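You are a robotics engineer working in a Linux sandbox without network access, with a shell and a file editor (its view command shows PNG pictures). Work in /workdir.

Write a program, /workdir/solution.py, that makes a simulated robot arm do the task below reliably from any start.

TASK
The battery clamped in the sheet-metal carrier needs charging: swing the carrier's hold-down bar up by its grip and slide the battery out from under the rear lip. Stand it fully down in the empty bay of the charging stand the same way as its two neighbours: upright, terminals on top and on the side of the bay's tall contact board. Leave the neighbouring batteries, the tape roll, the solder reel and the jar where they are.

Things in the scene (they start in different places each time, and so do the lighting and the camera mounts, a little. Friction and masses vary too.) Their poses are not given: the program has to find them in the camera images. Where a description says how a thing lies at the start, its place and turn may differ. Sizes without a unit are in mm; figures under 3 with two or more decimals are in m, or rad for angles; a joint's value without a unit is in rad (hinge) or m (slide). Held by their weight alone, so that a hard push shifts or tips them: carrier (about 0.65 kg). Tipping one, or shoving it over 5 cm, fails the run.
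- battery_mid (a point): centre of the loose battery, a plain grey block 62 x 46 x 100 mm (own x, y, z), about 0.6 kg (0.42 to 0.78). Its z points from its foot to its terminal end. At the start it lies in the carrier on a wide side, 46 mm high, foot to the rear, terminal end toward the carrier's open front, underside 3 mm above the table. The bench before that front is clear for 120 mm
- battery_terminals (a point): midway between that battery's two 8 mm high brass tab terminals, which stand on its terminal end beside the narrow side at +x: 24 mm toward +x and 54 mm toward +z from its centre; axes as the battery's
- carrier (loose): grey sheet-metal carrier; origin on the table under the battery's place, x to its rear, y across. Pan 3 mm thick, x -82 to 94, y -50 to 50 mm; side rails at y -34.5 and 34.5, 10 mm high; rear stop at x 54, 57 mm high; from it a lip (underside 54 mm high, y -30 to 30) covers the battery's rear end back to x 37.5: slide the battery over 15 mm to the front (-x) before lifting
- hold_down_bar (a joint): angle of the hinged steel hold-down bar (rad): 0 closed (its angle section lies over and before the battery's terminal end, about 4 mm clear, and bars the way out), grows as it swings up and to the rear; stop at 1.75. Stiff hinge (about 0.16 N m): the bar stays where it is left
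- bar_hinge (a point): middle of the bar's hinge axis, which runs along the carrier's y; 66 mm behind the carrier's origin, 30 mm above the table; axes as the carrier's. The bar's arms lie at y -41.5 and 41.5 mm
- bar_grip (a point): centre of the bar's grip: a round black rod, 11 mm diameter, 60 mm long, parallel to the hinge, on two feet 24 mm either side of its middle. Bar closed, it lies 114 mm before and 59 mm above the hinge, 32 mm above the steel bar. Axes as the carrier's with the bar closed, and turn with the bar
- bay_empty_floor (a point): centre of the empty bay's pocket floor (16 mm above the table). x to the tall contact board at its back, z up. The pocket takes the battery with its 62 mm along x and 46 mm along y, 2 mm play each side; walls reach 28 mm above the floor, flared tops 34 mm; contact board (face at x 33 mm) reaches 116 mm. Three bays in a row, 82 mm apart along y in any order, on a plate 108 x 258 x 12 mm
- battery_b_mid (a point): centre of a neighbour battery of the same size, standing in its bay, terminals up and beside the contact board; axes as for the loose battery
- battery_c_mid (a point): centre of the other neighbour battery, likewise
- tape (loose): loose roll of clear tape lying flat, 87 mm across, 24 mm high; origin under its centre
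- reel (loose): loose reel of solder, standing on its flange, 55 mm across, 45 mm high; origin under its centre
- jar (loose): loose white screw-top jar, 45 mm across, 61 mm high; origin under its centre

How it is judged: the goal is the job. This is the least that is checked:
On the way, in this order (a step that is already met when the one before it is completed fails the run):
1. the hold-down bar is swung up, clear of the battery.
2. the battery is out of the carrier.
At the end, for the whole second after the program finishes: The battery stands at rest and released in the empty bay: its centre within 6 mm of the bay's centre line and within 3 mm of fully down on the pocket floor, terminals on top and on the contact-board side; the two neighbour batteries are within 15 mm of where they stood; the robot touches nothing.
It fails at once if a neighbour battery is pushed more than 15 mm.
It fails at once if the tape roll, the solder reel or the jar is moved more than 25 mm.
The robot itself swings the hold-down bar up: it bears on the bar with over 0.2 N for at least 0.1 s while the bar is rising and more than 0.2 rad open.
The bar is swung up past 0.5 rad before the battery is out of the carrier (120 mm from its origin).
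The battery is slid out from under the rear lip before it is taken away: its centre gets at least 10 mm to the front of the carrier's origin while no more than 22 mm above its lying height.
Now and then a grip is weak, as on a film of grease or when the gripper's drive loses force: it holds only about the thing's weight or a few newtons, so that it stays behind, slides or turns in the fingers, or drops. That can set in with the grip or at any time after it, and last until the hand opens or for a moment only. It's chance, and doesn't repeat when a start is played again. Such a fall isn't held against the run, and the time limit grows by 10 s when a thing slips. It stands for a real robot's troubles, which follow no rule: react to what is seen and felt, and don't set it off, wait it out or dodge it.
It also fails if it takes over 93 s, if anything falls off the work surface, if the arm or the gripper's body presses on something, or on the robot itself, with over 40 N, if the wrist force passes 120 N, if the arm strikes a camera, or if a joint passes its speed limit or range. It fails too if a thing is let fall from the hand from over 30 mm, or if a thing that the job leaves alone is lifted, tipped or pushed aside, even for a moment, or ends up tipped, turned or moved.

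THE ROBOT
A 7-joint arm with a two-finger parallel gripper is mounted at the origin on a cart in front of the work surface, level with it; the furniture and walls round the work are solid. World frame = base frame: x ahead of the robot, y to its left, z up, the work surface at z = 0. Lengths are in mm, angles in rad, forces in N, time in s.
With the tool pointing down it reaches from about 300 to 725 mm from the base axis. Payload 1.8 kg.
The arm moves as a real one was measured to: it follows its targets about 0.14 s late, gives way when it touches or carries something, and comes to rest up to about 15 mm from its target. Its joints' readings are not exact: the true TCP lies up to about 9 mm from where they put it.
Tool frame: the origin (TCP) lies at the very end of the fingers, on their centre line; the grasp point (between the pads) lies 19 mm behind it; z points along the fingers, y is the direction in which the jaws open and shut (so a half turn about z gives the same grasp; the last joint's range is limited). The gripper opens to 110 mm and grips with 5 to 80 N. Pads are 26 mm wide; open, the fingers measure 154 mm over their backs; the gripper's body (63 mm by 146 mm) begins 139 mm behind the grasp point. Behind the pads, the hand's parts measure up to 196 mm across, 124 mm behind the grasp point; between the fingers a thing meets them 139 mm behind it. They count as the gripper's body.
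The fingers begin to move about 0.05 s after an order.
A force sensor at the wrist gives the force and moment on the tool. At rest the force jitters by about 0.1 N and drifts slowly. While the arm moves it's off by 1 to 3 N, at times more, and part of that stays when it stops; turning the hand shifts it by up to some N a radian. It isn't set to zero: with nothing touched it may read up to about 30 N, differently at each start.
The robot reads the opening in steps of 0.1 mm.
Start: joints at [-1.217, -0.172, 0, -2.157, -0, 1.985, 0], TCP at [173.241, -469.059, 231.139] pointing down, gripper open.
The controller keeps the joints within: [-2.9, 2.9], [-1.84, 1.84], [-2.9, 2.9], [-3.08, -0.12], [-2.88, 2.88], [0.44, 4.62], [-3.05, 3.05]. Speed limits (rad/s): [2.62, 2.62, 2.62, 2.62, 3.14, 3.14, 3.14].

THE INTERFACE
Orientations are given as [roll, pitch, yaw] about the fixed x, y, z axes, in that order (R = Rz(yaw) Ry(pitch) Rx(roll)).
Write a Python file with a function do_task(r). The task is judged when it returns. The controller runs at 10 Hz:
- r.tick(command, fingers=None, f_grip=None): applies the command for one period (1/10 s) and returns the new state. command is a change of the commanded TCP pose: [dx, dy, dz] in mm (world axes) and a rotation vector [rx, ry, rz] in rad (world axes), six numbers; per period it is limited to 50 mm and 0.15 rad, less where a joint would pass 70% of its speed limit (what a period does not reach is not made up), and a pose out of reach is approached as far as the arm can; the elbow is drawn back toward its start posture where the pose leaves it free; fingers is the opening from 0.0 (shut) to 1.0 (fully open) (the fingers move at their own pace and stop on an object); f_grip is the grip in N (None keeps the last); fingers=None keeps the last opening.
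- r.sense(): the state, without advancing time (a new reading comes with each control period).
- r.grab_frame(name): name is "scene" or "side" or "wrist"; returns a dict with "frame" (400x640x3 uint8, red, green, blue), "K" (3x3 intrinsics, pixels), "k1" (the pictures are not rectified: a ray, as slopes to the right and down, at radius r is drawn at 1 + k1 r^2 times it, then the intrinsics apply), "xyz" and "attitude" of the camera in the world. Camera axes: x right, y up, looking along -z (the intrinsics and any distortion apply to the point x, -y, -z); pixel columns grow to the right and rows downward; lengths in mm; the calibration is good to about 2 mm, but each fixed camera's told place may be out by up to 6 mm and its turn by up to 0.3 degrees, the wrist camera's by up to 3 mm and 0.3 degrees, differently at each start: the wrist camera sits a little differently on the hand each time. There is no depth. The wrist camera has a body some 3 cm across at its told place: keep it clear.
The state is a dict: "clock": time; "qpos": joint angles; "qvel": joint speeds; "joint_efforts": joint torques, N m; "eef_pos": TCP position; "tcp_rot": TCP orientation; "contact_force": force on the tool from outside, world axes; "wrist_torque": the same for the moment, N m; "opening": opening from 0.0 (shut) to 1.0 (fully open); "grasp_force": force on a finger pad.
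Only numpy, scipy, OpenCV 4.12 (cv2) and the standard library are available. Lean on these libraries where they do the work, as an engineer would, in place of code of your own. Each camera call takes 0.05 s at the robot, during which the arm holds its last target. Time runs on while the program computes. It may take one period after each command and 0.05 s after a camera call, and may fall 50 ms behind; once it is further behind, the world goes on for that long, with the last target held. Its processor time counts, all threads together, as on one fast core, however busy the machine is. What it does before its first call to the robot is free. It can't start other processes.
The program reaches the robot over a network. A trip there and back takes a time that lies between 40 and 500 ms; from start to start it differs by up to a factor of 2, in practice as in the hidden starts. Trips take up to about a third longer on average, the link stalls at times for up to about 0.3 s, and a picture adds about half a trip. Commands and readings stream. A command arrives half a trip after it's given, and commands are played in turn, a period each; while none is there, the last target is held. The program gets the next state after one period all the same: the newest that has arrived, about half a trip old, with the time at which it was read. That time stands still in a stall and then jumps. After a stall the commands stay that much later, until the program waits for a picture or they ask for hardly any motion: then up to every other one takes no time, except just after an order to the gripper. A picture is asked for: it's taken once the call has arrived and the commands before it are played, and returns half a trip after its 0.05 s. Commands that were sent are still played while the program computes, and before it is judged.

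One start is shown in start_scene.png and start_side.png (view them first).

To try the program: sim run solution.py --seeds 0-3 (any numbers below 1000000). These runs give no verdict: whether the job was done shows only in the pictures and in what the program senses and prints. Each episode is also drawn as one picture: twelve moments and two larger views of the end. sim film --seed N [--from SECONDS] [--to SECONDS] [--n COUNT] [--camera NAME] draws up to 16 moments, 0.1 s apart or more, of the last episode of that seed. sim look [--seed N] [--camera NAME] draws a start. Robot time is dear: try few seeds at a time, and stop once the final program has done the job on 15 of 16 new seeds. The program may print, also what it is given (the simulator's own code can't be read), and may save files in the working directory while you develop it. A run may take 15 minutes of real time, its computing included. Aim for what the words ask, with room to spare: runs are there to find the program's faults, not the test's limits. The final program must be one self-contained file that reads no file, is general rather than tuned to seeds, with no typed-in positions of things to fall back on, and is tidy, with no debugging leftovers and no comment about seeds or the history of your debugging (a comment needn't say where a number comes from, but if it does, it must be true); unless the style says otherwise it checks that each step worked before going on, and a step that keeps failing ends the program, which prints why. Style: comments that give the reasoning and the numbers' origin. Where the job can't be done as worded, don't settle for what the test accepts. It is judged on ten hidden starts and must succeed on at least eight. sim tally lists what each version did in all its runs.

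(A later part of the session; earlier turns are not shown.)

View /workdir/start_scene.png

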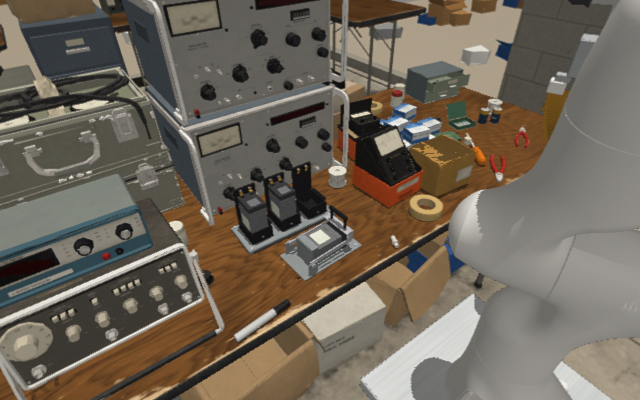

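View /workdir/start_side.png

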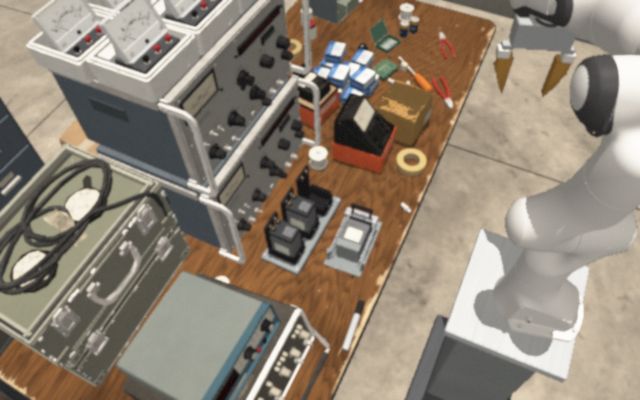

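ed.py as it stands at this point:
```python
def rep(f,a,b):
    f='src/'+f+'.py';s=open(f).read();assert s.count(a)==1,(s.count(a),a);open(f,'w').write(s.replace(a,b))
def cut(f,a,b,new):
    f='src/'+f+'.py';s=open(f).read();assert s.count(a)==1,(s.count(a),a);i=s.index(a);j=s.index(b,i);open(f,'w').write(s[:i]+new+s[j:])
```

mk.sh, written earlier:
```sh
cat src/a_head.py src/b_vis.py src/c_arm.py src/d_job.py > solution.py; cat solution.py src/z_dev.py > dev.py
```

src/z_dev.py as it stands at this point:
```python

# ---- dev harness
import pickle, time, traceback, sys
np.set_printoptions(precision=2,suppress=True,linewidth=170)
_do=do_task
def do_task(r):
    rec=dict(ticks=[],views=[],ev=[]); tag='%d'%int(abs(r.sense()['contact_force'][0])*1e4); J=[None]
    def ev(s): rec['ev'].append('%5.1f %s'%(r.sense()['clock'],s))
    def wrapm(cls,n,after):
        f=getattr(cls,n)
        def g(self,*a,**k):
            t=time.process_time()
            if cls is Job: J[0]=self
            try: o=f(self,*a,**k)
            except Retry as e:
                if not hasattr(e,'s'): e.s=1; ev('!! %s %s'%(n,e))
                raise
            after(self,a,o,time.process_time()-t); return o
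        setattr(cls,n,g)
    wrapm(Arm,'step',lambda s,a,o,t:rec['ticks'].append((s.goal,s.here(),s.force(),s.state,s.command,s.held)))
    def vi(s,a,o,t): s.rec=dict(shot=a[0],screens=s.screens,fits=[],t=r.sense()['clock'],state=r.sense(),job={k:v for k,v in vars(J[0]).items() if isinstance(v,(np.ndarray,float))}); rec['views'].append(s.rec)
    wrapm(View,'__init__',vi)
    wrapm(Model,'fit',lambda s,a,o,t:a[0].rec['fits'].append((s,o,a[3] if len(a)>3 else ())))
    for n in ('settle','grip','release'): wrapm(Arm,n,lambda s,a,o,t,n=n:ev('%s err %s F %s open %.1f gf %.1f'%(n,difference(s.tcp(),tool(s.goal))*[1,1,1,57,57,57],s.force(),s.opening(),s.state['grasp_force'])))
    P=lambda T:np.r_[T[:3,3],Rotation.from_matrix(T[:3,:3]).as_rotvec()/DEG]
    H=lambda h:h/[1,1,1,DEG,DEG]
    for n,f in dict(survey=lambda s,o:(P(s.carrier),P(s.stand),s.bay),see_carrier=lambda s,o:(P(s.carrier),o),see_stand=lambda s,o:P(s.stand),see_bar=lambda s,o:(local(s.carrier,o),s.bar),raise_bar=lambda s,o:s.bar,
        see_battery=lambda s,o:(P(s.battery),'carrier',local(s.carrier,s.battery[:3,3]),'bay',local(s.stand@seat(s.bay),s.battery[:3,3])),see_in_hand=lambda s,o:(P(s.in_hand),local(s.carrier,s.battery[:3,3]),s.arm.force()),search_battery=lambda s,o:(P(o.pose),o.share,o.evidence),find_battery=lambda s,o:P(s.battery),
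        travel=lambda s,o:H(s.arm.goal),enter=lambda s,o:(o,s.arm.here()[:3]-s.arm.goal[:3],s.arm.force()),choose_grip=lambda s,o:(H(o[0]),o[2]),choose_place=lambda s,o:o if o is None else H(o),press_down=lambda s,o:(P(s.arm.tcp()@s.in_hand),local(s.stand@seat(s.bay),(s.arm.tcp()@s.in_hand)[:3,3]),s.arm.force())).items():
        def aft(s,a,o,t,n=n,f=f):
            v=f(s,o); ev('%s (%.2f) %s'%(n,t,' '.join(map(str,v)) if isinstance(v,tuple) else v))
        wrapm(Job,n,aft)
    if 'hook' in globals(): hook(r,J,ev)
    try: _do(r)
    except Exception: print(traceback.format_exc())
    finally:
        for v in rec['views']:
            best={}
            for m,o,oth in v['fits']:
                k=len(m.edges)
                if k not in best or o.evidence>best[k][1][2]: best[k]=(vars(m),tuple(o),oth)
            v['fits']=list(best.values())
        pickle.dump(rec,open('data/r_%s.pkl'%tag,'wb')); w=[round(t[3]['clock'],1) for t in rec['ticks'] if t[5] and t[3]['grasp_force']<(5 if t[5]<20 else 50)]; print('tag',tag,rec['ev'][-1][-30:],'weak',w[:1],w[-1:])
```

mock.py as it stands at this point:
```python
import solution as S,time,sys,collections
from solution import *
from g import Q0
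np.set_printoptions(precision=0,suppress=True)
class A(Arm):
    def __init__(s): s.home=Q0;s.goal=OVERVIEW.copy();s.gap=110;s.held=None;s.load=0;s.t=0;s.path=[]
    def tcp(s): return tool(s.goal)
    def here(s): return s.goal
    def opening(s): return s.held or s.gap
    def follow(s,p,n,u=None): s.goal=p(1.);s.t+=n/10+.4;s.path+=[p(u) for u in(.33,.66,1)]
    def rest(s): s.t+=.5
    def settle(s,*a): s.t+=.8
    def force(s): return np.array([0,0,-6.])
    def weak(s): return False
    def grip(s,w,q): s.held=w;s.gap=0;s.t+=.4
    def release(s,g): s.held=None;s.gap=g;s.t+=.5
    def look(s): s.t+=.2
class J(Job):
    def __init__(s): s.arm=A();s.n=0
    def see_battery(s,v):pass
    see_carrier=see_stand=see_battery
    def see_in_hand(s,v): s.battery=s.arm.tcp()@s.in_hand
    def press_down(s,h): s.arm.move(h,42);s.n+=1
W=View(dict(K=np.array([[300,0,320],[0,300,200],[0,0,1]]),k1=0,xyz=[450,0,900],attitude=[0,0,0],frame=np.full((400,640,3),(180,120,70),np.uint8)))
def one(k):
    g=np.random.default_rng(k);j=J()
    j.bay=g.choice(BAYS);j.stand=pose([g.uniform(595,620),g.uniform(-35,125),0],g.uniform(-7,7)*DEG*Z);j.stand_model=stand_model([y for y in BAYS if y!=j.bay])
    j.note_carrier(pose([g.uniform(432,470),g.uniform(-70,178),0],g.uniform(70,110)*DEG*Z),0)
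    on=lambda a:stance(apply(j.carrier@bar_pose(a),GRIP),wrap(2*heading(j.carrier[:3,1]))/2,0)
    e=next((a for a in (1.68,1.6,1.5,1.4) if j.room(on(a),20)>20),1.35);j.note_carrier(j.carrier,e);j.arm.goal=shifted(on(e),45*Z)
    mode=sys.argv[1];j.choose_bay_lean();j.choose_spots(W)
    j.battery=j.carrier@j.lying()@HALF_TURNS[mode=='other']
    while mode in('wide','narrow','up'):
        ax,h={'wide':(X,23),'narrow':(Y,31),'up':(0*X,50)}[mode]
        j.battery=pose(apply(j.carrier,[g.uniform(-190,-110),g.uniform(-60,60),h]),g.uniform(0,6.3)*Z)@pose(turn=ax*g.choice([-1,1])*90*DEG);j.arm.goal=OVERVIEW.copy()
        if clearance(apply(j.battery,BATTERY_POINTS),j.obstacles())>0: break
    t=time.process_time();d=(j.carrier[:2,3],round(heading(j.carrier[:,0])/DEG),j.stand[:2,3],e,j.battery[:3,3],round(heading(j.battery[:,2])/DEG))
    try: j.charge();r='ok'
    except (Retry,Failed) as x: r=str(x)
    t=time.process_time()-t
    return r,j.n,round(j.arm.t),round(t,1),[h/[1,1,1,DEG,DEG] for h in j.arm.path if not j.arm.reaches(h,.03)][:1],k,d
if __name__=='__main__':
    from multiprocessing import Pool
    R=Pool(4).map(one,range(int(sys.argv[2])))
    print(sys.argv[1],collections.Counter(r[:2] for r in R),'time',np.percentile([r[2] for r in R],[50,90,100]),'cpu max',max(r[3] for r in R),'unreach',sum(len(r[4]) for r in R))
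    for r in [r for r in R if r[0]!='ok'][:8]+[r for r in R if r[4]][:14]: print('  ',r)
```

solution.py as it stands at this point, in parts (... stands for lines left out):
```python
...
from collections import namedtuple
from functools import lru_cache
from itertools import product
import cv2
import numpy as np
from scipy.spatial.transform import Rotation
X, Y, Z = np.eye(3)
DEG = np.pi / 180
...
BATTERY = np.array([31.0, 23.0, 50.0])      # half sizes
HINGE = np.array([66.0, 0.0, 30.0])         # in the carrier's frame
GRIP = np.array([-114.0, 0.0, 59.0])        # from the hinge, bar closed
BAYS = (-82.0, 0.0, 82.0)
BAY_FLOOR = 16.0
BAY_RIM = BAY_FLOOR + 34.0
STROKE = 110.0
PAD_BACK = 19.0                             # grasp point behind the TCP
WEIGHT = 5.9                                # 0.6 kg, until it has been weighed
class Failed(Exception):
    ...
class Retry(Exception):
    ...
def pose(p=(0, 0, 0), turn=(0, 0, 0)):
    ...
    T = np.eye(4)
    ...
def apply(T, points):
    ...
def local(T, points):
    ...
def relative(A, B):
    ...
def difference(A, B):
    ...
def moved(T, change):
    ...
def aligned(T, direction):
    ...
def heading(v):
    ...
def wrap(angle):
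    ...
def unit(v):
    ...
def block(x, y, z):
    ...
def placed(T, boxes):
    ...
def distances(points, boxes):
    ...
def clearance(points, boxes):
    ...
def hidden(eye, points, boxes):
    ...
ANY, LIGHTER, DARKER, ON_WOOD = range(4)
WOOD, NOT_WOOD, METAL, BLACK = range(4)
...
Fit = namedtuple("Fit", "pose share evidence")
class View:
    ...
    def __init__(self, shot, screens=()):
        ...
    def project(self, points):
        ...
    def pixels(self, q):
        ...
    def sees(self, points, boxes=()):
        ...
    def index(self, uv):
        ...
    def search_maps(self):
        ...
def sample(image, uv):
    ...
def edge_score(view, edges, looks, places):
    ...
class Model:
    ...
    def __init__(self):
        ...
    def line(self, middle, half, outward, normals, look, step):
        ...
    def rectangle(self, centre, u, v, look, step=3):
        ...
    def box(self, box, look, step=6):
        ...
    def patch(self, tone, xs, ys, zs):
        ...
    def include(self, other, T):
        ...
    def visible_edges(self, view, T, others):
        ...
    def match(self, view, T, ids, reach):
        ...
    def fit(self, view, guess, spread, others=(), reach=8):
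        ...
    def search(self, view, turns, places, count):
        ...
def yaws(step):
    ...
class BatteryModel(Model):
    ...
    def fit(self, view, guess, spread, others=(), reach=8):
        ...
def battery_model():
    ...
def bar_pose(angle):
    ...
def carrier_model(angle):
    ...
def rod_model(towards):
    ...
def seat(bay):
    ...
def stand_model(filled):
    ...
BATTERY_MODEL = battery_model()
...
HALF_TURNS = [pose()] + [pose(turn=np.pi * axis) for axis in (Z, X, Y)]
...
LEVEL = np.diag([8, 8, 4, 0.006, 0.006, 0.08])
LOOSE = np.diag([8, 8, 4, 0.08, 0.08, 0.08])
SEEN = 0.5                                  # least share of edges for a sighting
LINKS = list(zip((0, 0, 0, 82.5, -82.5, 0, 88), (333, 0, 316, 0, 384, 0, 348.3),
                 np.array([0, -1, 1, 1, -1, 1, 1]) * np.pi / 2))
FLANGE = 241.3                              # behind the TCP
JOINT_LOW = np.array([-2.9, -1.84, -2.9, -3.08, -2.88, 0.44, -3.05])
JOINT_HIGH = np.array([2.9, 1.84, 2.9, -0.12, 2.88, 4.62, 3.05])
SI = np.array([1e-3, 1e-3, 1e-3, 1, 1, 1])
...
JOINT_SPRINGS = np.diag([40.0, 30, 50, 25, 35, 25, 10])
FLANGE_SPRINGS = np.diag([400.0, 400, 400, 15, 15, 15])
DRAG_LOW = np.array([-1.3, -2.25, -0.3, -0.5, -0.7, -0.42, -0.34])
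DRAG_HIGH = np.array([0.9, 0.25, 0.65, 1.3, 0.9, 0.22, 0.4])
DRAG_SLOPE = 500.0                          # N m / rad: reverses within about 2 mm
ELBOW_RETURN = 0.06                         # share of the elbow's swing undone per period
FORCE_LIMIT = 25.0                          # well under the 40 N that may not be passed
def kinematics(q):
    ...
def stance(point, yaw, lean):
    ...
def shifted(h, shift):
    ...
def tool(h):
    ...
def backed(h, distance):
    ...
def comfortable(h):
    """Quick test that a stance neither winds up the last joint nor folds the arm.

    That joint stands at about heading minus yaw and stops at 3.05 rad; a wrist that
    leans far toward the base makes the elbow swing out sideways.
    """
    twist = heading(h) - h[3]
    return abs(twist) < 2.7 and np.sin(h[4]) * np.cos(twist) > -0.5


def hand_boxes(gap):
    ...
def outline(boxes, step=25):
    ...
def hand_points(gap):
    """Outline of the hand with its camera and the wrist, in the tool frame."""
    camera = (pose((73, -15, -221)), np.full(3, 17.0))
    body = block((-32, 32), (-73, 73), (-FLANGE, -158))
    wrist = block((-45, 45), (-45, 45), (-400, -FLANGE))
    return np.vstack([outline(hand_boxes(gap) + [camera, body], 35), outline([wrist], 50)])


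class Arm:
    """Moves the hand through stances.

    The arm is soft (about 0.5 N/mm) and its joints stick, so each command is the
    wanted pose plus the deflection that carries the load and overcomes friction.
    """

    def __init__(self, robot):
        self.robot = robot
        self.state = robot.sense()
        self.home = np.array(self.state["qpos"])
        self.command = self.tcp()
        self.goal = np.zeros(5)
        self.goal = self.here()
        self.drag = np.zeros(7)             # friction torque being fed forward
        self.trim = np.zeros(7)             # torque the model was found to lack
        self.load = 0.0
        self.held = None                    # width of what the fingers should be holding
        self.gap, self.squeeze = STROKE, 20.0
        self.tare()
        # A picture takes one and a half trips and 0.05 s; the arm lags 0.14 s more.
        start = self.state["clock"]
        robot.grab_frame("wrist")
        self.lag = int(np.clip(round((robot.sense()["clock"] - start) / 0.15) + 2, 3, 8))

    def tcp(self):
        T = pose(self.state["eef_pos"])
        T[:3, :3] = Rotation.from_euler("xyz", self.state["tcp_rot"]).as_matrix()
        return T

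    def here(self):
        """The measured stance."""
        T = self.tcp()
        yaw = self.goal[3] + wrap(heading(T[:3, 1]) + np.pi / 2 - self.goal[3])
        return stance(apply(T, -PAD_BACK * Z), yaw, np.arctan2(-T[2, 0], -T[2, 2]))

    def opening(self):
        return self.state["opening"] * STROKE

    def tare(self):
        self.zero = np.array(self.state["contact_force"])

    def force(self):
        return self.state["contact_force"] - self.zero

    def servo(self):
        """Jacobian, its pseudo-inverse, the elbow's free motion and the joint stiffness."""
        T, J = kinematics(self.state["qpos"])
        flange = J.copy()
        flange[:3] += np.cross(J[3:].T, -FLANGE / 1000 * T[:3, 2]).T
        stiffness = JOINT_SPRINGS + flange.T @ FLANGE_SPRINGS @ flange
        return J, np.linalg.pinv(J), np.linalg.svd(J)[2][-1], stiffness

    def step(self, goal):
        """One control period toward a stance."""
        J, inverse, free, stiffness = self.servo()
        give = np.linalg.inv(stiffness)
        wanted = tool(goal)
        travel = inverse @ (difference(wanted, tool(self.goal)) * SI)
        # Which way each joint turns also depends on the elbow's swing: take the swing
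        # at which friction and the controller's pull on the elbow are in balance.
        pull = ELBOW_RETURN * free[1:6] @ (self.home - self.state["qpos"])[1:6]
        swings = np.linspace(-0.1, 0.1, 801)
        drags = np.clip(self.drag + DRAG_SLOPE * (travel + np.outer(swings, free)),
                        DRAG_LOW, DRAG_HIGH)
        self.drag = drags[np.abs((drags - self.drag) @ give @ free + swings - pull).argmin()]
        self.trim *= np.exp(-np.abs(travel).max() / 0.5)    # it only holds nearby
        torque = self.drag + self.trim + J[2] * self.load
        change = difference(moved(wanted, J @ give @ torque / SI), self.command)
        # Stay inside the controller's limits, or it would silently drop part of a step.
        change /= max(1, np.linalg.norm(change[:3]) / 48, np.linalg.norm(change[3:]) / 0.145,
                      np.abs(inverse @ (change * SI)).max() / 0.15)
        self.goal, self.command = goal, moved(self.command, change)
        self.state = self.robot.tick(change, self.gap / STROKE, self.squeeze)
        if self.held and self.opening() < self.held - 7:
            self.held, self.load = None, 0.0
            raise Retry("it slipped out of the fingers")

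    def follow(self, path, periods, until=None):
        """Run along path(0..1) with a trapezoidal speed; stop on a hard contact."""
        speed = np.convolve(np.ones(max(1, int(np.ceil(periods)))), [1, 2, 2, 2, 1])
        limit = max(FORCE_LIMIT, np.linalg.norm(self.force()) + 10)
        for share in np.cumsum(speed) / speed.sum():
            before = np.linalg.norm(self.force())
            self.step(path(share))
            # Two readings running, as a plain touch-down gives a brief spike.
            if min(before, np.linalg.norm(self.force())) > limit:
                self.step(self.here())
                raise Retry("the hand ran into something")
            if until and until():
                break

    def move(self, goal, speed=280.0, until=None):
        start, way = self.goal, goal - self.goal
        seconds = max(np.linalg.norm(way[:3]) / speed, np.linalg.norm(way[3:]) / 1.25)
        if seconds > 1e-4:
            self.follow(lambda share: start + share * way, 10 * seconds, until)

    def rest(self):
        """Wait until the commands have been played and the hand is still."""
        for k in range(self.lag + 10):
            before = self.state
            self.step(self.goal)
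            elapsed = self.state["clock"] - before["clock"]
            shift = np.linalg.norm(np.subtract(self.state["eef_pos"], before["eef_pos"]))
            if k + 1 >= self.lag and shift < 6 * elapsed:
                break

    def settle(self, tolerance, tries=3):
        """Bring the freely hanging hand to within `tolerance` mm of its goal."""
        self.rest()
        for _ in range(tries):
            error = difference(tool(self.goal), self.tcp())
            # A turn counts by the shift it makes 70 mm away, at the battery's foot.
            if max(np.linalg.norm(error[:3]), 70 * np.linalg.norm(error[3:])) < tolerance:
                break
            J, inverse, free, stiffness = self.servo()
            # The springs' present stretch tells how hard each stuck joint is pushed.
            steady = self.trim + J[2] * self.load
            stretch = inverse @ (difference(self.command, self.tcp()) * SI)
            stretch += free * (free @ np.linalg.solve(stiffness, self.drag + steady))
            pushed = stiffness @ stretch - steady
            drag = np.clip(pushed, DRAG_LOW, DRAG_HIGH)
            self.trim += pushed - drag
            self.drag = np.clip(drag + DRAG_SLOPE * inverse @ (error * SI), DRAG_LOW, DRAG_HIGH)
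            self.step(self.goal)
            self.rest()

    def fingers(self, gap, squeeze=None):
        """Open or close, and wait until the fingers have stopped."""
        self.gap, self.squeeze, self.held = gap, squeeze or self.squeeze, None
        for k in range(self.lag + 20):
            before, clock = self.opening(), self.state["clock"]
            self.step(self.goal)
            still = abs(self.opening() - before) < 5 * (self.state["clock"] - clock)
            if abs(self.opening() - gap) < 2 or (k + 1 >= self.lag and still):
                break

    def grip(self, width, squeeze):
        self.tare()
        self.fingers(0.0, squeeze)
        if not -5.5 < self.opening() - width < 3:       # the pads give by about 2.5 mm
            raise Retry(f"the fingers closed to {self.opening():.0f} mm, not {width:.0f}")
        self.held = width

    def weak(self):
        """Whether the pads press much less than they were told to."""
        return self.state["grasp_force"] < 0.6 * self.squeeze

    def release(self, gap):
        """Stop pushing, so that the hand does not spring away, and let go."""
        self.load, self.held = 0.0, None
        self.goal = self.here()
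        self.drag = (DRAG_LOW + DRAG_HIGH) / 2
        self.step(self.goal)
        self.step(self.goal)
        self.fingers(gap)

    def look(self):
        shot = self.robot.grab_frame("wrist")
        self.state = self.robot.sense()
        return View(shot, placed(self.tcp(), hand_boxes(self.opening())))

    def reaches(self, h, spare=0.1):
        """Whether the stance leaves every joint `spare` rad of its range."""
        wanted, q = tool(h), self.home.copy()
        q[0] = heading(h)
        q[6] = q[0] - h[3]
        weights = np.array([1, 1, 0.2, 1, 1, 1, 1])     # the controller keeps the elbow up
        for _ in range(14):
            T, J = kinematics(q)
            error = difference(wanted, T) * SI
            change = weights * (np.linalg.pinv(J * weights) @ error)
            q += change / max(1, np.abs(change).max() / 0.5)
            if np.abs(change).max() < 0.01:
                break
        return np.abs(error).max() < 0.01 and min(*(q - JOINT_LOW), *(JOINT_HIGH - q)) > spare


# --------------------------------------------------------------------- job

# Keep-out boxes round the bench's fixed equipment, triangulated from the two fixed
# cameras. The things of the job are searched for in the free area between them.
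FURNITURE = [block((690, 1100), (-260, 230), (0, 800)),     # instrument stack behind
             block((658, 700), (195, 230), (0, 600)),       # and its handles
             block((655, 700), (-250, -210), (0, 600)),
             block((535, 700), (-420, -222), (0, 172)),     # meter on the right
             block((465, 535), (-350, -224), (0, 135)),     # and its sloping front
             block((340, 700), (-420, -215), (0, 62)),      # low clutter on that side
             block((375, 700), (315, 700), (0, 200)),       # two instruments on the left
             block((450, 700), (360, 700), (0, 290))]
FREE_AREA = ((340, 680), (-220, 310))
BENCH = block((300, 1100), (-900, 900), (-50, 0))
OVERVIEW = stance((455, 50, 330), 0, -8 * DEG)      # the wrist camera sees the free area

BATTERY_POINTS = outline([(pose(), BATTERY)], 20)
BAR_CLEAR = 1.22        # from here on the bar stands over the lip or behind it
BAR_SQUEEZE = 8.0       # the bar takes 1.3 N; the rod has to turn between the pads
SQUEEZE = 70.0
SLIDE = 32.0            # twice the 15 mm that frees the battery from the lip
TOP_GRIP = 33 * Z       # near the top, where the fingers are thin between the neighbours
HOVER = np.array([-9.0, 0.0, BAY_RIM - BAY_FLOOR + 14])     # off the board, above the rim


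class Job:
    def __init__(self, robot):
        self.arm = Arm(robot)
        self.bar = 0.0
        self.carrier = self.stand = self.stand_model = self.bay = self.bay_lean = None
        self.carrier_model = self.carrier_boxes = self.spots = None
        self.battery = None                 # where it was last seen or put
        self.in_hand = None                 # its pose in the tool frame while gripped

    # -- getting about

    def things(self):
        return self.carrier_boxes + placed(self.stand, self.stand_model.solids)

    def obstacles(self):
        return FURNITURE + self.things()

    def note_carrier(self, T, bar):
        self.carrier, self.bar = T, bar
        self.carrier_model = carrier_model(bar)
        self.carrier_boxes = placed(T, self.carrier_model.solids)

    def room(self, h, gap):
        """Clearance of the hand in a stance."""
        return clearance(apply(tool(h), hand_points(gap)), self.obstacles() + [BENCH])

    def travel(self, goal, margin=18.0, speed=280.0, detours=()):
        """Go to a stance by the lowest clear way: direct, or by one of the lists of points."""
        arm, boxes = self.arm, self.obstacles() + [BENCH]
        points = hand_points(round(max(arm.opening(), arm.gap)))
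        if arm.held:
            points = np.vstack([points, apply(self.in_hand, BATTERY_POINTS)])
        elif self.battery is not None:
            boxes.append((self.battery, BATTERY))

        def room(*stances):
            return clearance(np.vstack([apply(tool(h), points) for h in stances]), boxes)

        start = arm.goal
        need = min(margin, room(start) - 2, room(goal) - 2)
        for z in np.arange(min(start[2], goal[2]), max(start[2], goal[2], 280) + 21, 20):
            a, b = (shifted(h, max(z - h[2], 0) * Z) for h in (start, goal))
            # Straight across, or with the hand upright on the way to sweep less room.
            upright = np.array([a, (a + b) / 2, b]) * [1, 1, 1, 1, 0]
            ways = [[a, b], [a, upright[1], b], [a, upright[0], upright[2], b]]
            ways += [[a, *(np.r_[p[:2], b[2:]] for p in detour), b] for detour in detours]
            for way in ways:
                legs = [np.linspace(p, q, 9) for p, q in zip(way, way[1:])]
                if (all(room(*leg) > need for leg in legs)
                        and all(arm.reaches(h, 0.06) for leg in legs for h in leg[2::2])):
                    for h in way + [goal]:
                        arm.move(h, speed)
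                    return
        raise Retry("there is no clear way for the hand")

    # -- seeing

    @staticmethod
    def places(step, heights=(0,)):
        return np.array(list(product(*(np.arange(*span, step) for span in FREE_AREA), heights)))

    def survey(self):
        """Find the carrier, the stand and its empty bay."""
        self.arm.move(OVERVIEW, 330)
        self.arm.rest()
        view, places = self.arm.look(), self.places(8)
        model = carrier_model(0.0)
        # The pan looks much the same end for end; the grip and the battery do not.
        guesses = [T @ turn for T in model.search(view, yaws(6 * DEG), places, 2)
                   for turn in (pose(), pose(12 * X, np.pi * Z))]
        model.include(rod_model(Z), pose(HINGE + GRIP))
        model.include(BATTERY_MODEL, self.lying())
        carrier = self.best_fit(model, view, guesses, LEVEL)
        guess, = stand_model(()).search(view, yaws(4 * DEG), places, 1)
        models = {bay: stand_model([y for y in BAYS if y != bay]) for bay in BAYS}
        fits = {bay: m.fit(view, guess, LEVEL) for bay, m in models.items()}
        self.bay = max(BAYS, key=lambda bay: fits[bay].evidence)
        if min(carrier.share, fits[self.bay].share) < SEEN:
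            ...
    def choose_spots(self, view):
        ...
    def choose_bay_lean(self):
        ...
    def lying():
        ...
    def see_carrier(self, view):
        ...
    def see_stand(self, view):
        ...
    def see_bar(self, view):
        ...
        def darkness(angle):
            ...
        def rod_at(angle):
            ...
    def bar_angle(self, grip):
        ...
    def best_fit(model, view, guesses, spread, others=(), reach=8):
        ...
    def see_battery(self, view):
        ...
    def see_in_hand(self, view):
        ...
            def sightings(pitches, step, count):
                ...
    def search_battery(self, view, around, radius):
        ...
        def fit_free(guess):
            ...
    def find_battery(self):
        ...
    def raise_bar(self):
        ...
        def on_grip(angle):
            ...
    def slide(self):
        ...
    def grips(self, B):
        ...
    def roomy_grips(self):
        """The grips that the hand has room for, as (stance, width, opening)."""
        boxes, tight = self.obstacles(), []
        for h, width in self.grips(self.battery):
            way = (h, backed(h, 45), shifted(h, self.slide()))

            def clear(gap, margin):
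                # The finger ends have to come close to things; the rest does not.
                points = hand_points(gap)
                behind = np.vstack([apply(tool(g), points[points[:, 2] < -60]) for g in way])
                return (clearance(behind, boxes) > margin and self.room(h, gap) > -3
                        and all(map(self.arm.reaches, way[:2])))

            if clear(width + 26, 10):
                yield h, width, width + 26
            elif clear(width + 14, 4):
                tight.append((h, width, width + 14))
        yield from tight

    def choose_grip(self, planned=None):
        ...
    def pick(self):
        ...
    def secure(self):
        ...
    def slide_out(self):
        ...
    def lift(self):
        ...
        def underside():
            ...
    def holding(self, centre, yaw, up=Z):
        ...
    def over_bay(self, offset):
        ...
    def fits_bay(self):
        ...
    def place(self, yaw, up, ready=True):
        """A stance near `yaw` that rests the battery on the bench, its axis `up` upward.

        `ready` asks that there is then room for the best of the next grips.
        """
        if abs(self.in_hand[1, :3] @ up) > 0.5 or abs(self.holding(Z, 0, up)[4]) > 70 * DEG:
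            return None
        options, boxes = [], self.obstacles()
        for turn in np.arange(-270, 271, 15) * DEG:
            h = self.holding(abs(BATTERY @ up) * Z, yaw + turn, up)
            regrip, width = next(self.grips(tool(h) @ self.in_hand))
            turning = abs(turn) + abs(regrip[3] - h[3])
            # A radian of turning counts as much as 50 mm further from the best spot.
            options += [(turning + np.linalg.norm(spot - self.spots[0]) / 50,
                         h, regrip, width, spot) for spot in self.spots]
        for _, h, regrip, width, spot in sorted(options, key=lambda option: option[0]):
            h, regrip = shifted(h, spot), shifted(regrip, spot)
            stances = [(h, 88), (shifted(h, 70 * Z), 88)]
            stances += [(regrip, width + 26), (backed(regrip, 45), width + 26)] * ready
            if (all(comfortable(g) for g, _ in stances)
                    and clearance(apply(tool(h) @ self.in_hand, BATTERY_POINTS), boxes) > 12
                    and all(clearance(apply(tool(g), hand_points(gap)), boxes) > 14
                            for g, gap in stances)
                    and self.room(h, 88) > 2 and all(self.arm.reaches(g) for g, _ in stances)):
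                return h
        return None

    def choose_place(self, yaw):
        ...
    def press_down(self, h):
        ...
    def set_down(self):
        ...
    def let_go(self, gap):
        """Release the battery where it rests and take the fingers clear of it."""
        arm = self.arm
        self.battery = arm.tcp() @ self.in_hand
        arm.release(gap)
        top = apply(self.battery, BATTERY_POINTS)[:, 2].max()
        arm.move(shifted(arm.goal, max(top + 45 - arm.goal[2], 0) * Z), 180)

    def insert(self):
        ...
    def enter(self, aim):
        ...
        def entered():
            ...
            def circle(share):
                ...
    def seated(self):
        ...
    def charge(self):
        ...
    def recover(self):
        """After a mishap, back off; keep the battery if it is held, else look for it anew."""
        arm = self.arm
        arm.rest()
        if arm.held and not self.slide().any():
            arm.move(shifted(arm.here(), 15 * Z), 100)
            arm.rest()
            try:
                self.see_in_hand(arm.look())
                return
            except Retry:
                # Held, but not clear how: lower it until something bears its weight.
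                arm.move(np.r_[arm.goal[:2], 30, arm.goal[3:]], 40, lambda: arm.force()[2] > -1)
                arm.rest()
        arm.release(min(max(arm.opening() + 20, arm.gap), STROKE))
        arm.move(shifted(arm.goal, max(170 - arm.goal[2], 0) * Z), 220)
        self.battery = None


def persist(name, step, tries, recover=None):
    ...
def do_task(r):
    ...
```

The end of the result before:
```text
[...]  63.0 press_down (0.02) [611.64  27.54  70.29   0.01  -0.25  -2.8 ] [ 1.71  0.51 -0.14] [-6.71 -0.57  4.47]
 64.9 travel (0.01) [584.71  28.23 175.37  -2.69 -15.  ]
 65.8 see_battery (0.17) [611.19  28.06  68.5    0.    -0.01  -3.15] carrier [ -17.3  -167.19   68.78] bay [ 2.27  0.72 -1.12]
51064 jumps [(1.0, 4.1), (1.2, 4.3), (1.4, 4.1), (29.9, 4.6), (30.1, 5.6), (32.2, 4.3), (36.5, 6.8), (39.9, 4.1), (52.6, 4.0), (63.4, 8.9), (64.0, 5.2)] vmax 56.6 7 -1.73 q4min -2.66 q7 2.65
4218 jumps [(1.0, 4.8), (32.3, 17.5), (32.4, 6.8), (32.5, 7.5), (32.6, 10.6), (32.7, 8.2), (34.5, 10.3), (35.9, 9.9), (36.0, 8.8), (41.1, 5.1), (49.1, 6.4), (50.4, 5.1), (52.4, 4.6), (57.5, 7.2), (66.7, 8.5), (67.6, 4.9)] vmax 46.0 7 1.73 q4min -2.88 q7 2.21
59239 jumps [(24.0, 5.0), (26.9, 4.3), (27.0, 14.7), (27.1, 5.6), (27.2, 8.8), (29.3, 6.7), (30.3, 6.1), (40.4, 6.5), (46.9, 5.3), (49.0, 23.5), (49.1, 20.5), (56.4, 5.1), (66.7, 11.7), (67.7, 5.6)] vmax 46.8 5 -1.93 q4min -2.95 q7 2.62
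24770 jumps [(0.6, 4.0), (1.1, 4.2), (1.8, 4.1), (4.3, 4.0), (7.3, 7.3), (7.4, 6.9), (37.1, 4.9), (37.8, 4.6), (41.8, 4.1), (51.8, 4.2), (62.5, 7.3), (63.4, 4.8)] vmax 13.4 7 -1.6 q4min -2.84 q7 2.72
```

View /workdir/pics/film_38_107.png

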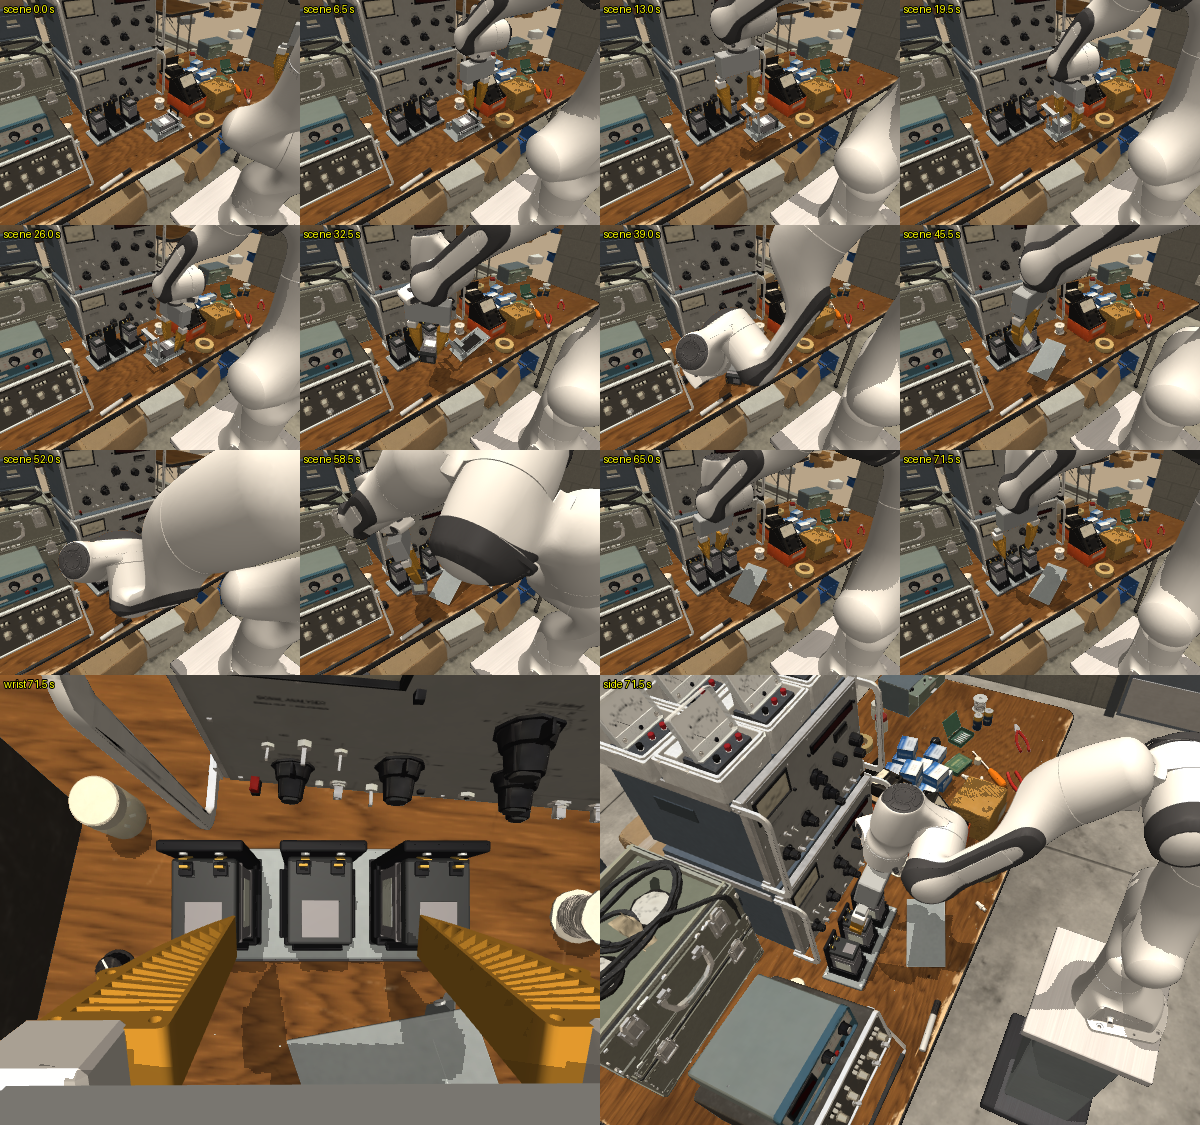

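```bash
cd /workdir; python3 - <<'E'
from ed import *
cut('d_job','    def travel','    # -- seeing','''    def travel(self, goal, margin=18.0, speed=280.0, detours=()):
        """Go to a stance by the lowest clear way: direct, or by one of the lists of points."""
        arm, boxes = self.arm, self.obstacles() + [BENCH]
        start, points = arm.goal, hand_points(round(max(arm.opening(), arm.gap)))
        low, high = sorted((start[2], goal[2]))
        if arm.held:
            points, low = np.vstack([points, apply(self.in_hand, BATTERY_POINTS)]), high
        elif self.battery is not None:
            boxes.append((self.battery, BATTERY))

        def room(a, b):
            return clearance(swept(points, a, b), boxes)

        def exit_at(h, z):
            # Straight up, or else slanting so as to get out from under the raised bar.
            rise = max(z - h[2], 0)
            away = rise * unit((h[:3] - apply(self.carrier @ bar_pose(self.bar), GRIP)) * [1, 1, 0])
            tops = (shifted(h, rise * Z + slant * away) for slant in (0, 0.25, 0.5))
            return next((top for top in tops if room(h, top) > min(10, room(h, h) - 4)), None)

        for z in np.arange(low, max(high, 280) + 21, 20):
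            a, b = exit_at(start, z), exit_at(goal, z)
            if a is None or b is None:
                continue
            # Straight across, or with the hand upright on the way to sweep less room.
            upright = np.array([a, (a + b) / 2, b]) * [1, 1, 1, 1, 0]
            ways = [[a, b], [a, upright[1], b], [a, upright[0], upright[2], b]]
            ways += [[a, *(np.r_[p[:2], b[2:]] for p in detour), b] for detour in detours]
            need = np.clip(min(room(a, a), room(b, b)) - 2, 10, margin)
            for way in ways:
                legs = list(zip(way, way[1:]))
                if (all(room(*leg) > need for leg in legs) and all(
                        arm.reaches(h, 0.06) for leg in legs for h in np.linspace(*leg, 5)[1:])):
                    for h in way + [goal]:
                        arm.move(h, speed)
                    return
        raise Retry("there is no clear way for the hand")

    def withdraw(self, z):
        """Raise the empty hand to a height: straight up, or along the fingers if safer."""
        arm, h = self.arm, self.arm.goal
        rise, points = max(z - h[2], 0), hand_points(round(arm.gap))
        ends = (shifted(h, rise * Z), backed(h, rise / np.cos(h[4])))
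        arm.move(max(ends, key=lambda end: min(
            clearance(swept(points, (3 * h + end) / 4, end), self.obstacles()), 8)), 200)

''')
rep('c_arm','class Arm:','''def swept(points, a, b):
    """Tool-frame points at close intervals along the move between two stances."""
    steps = max(np.linalg.norm((b - a)[:3]) / 18, np.linalg.norm((b - a)[3:]) / 0.18)
    return np.vstack([apply(tool(h), points) for h in np.linspace(a, b, int(np.ceil(steps)) + 1)])


class Arm:''')
rep('d_job','arm.move(shifted(arm.goal, max(top + 45 - arm.goal[2], 0) * Z), 180)','self.withdraw(top + 45)')
rep('d_job','arm.move(shifted(arm.goal, max(170 - arm.goal[2], 0) * Z), 220)','self.withdraw(160)')
cut('d_job','            stances = [(h, 88)','                return h','''            stances = [(h, 88)] + [(regrip, width + 26)] * ready
            # There must be room at the spot and, dearer to test, all the way down to it.
            if (all(comfortable(g) for g, _ in stances)
                    and all(clearance(swept(points, g, shifted(g, rise * Z)), boxes) > 14
                            for rise in (0, 150)
                            for g, points in [(h, load), *((g, hand_points(w)) for g, w in stances)])
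                    and self.room(h, 88) > 2 and all(self.arm.can_stay(g) for g, _ in stances)
                    and self.arm.reaches(shifted(h, 90 * Z))):
''')
rep('d_job','options, boxes = [], self.obstacles()','options, boxes, load = [], self.obstacles(), apply(self.in_hand, BATTERY_POINTS)')
rep('d_job','and all(map(self.arm.reaches, way[:2])))','and self.arm.can_stay(h) and self.arm.reaches(way[1]))')
rep('d_job','way = (h, backed(h, 45), shifted(h, self.slide()))','''slid = shifted(h, self.slide())
            way = (h, backed(h, 45), slid, shifted(slid, 30 * Z), shifted(slid, 60 * Z))''')
cut('c_arm','    def reaches','\n\n\n','''    def joints(self, h, periods=0):
        """Joint angles for a stance (None if out of reach) after holding it for a while."""
        wanted, q = tool(h), self.home.copy()
        q[0] = heading(h)
        q[6] = q[0] - h[3]
        weights = np.array([1, 1, 0.2, 1, 1, 1, 1])     # it arrives with the elbow up
        for _ in range(14):
            T, J = kinematics(q)
            change = weights * (np.linalg.pinv(J * weights) @ (difference(wanted, T) * SI))
            q += change / max(1, np.abs(change).max() / 0.5)
            if np.abs(change).max() < 0.01:
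                break
        else:
            return None
        for _ in range(periods // 6):
            T, J = kinematics(q)
            free = np.linalg.svd(J)[2][-1]
            q += np.linalg.pinv(J) @ (difference(wanted, T) * SI) + 6 * self.pull(q, free) * free
        return q

    def reaches(self, h, spare=0.1):
        """Whether the stance leaves every joint `spare` rad of its range."""
        q = self.joints(h)
        return q is not None and min(*(q - JOINT_LOW), *(JOINT_HIGH - q)) > spare

    def can_stay(self, h):
        """Whether it is reached and the elbow stays up for the 4 s of a grip or release."""
        return self.reaches(h) and abs(self.joints(h, 42)[2]) < 0.6''')
rep('c_arm','''        pull = ELBOW_RETURN * free[1:6] @ (self.home - self.state["qpos"])[1:6]''','''        pull = self.pull(self.state["qpos"], free)''')
rep('c_arm','    def step(self','''    def pull(self, q, free):
        """How far in a period the controller swings the elbow toward the start posture."""
        return ELBOW_RETURN * free[1:6] @ (self.home - q)[1:6]

    def step(self''')
rep('c_arm','abs(twist) < 2.7 and np.sin(h[4]) * np.cos(twist) > -0.5','abs(twist) < 2.8 and np.sin(h[4]) * np.cos(twist) > -0.55')
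cut('c_arm','''        for k in range(self.lag + 20):''','    def grip','''        for _ in range(self.lag + 20):
            before, clock = self.opening(), self.state["clock"]
            self.step(self.goal)
            still = abs(self.opening() - before) < 5 * (self.state["clock"] - clock)
            pressing = gap < self.opening() and self.state["grasp_force"] > 1
            if abs(self.opening() - gap) < 2 or (still and pressing):
                break

''')
rep('z_dev',"    try: _do(r)","    rec['first']=r.grab_frame('side')\n    try: _do(r); rec['last']=r.grab_frame('side')")
E
sh mk.sh; python3 - <<'E'
s=open('mock.py').read()
s=s.replace("s.path+=[p(u) for u in(.33,.66,1)]","s.path+=[p(u) for u in(.33,.66,1)];s.log.append((p(0.),p(1.),round(s.opening()),s.job.in_hand if s.held else None))")
s=s.replace("s.arm=A();s.n=0","s.arm=A();s.n=0;s.arm.job=s;s.arm.log=[]")
s=s.replace("    return r,j.n,","""    bx=FURNITURE+j.carrier_boxes[-4:];nb=[(j.stand@seat(y),BATTERY) for y in BAYS if y!=j.bay];m=[99,99]
    for a,b,w,H in j.arm.log:
        P=hand_points(w) if H is None else np.vstack([hand_points(w),apply(H,BATTERY_POINTS)])
        P=np.vstack([apply(tool(h),P) for h in np.linspace(a,b,20)]);P=P[P[:,2]>85];m=np.minimum(m,[clearance(P,bx),clearance(P,nb)])
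    d+=(m,)
    return r,j.n,""").replace("g.uniform(432,470),g.uniform(-70,178),0],g.uniform(70,110)","g.uniform(436,478),g.uniform(-80,178),0],g.uniform(65,118)").replace("g.uniform(595,620)","g.uniform(602,626)")
s=s.replace("[r for r in R if r[4]][:14]","sorted(R,key=lambda r:r[-1][-1][0])[:6]+sorted(R,key=lambda r:r[-1][-1][1])[:2]")
open('mock.py','w').write(s)
E
export OMP_NUM_THREADS=1; python3 mock.py start 300
```

```text
start Counter({('ok', 2): 267, ('ok', 3): 16, ('the hand cannot get at the battery', 0): 7, ('regripping does not get the battery into the bay', 6): 4, ('there is no clear way for the hand', 2): 4, ('there is no clear way for the hand', 1): 1, ('ok', 4): 1}) time [34. 39. 61.] cpu max 2.2 unreach 1
   ('regripping does not get the battery into the bay', 6, 60, 0.3, [], 2, (array([461., 108.]), 75, array([609.,  95.]), 1.68, array([461., 108.,  26.]), -105, array([ 7., 42.])))
   ('the hand cannot get at the battery', 0, 0, 2.2, [], 12, (array([451., -21.]), 101, array([625.,  -5.]), 1.68, array([451., -21.,  26.]), -79, [99, 99]))
   ('there is no clear way for the hand', 2, 31, 0.2, [], 13, (array([439., 164.]), 98, array([623.,  95.]), 1.35, array([439., 164.,  26.]), -82, array([-2.,  3.])))
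   ('the hand cannot get at the battery', 0, 0, 2.1, [], 25, (array([436., -30.]), 118, array([602.,  -0.]), 1.68, array([436., -30.,  26.]), -62, [99, 99]))
   ('the hand cannot get at the battery', 0, 0, 2.1, [], 43, (array([461., -22.]), 105, array([603., -32.]), 1.68, array([461., -22.,  26.]), -75, [99, 99]))
   ('there is no clear way for the hand', 2, 31, 0.1, [], 52, (array([459., 170.]), 86, array([616.,  48.]), 1.35, array([459., 170.,  26.]), -94, array([-8.,  3.])))
   ('the hand cannot get at the battery', 0, 0, 0.0, [], 60, (array([472.,  62.]), 116, array([603., -26.]), 1.68, array([472.,  62.,  26.]), -64, [99, 99]))
   ('the hand cannot get at the battery', 0, 0, 2.0, [], 83, (array([450., -16.]), 112, array([603.,  66.]), 1.68, array([450., -16.,  26.]), -68, [99, 99]))
   ('ok', 2, 34, 0.1, [], 113, (array([455., 178.]), 91, array([606., -12.]), 1.35, array([455., 178.,  26.]), -89, array([-16.,   7.])))
   ('ok', 2, 34, 0.1, [], 199, (array([459., 177.]), 79, array([617., -23.]), 1.35, array([459., 177.,  26.]), -101, array([-15.,   7.])))
   ('ok', 2, 34, 0.1, [], 158, (array([467., 174.]), 83, array([621.,  60.]), 1.35, array([467., 174.,  26.]), -97, array([-12.,   7.])))
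   ('ok', 2, 33, 0.1, [], 21, (array([462., 173.]), 87, array([617.,  79.]), 1.35, array([462., 173.,  26.]), -93, array([-11.,   7.])))
   ('ok', 2, 33, 0.1, [], 278, (array([447., 173.]), 104, array([605.,  10.]), 1.35, array([447., 173.,  26.]), -76, array([-9.,  7.])))
   ('ok', 2, 34, 0.1, [], 216, (array([464., 170.]), 94, array([620.,  21.]), 1.35, array([464., 170.,  26.]), -86, array([-8.,  7.])))
   ('ok', 2, 36, 0.2, [], 122, (array([471.,  50.]), 106, array([606.,  25.]), 1.68, array([471.,  50.,  26.]), -74, array([7., 2.])))
   ('ok', 2, 35, 0.2, [], 4, (array([462.,  17.]), 108, array([614., 121.]), 1.68, array([462.,  17.,  26.]), -72, array([2., 3.])))
```

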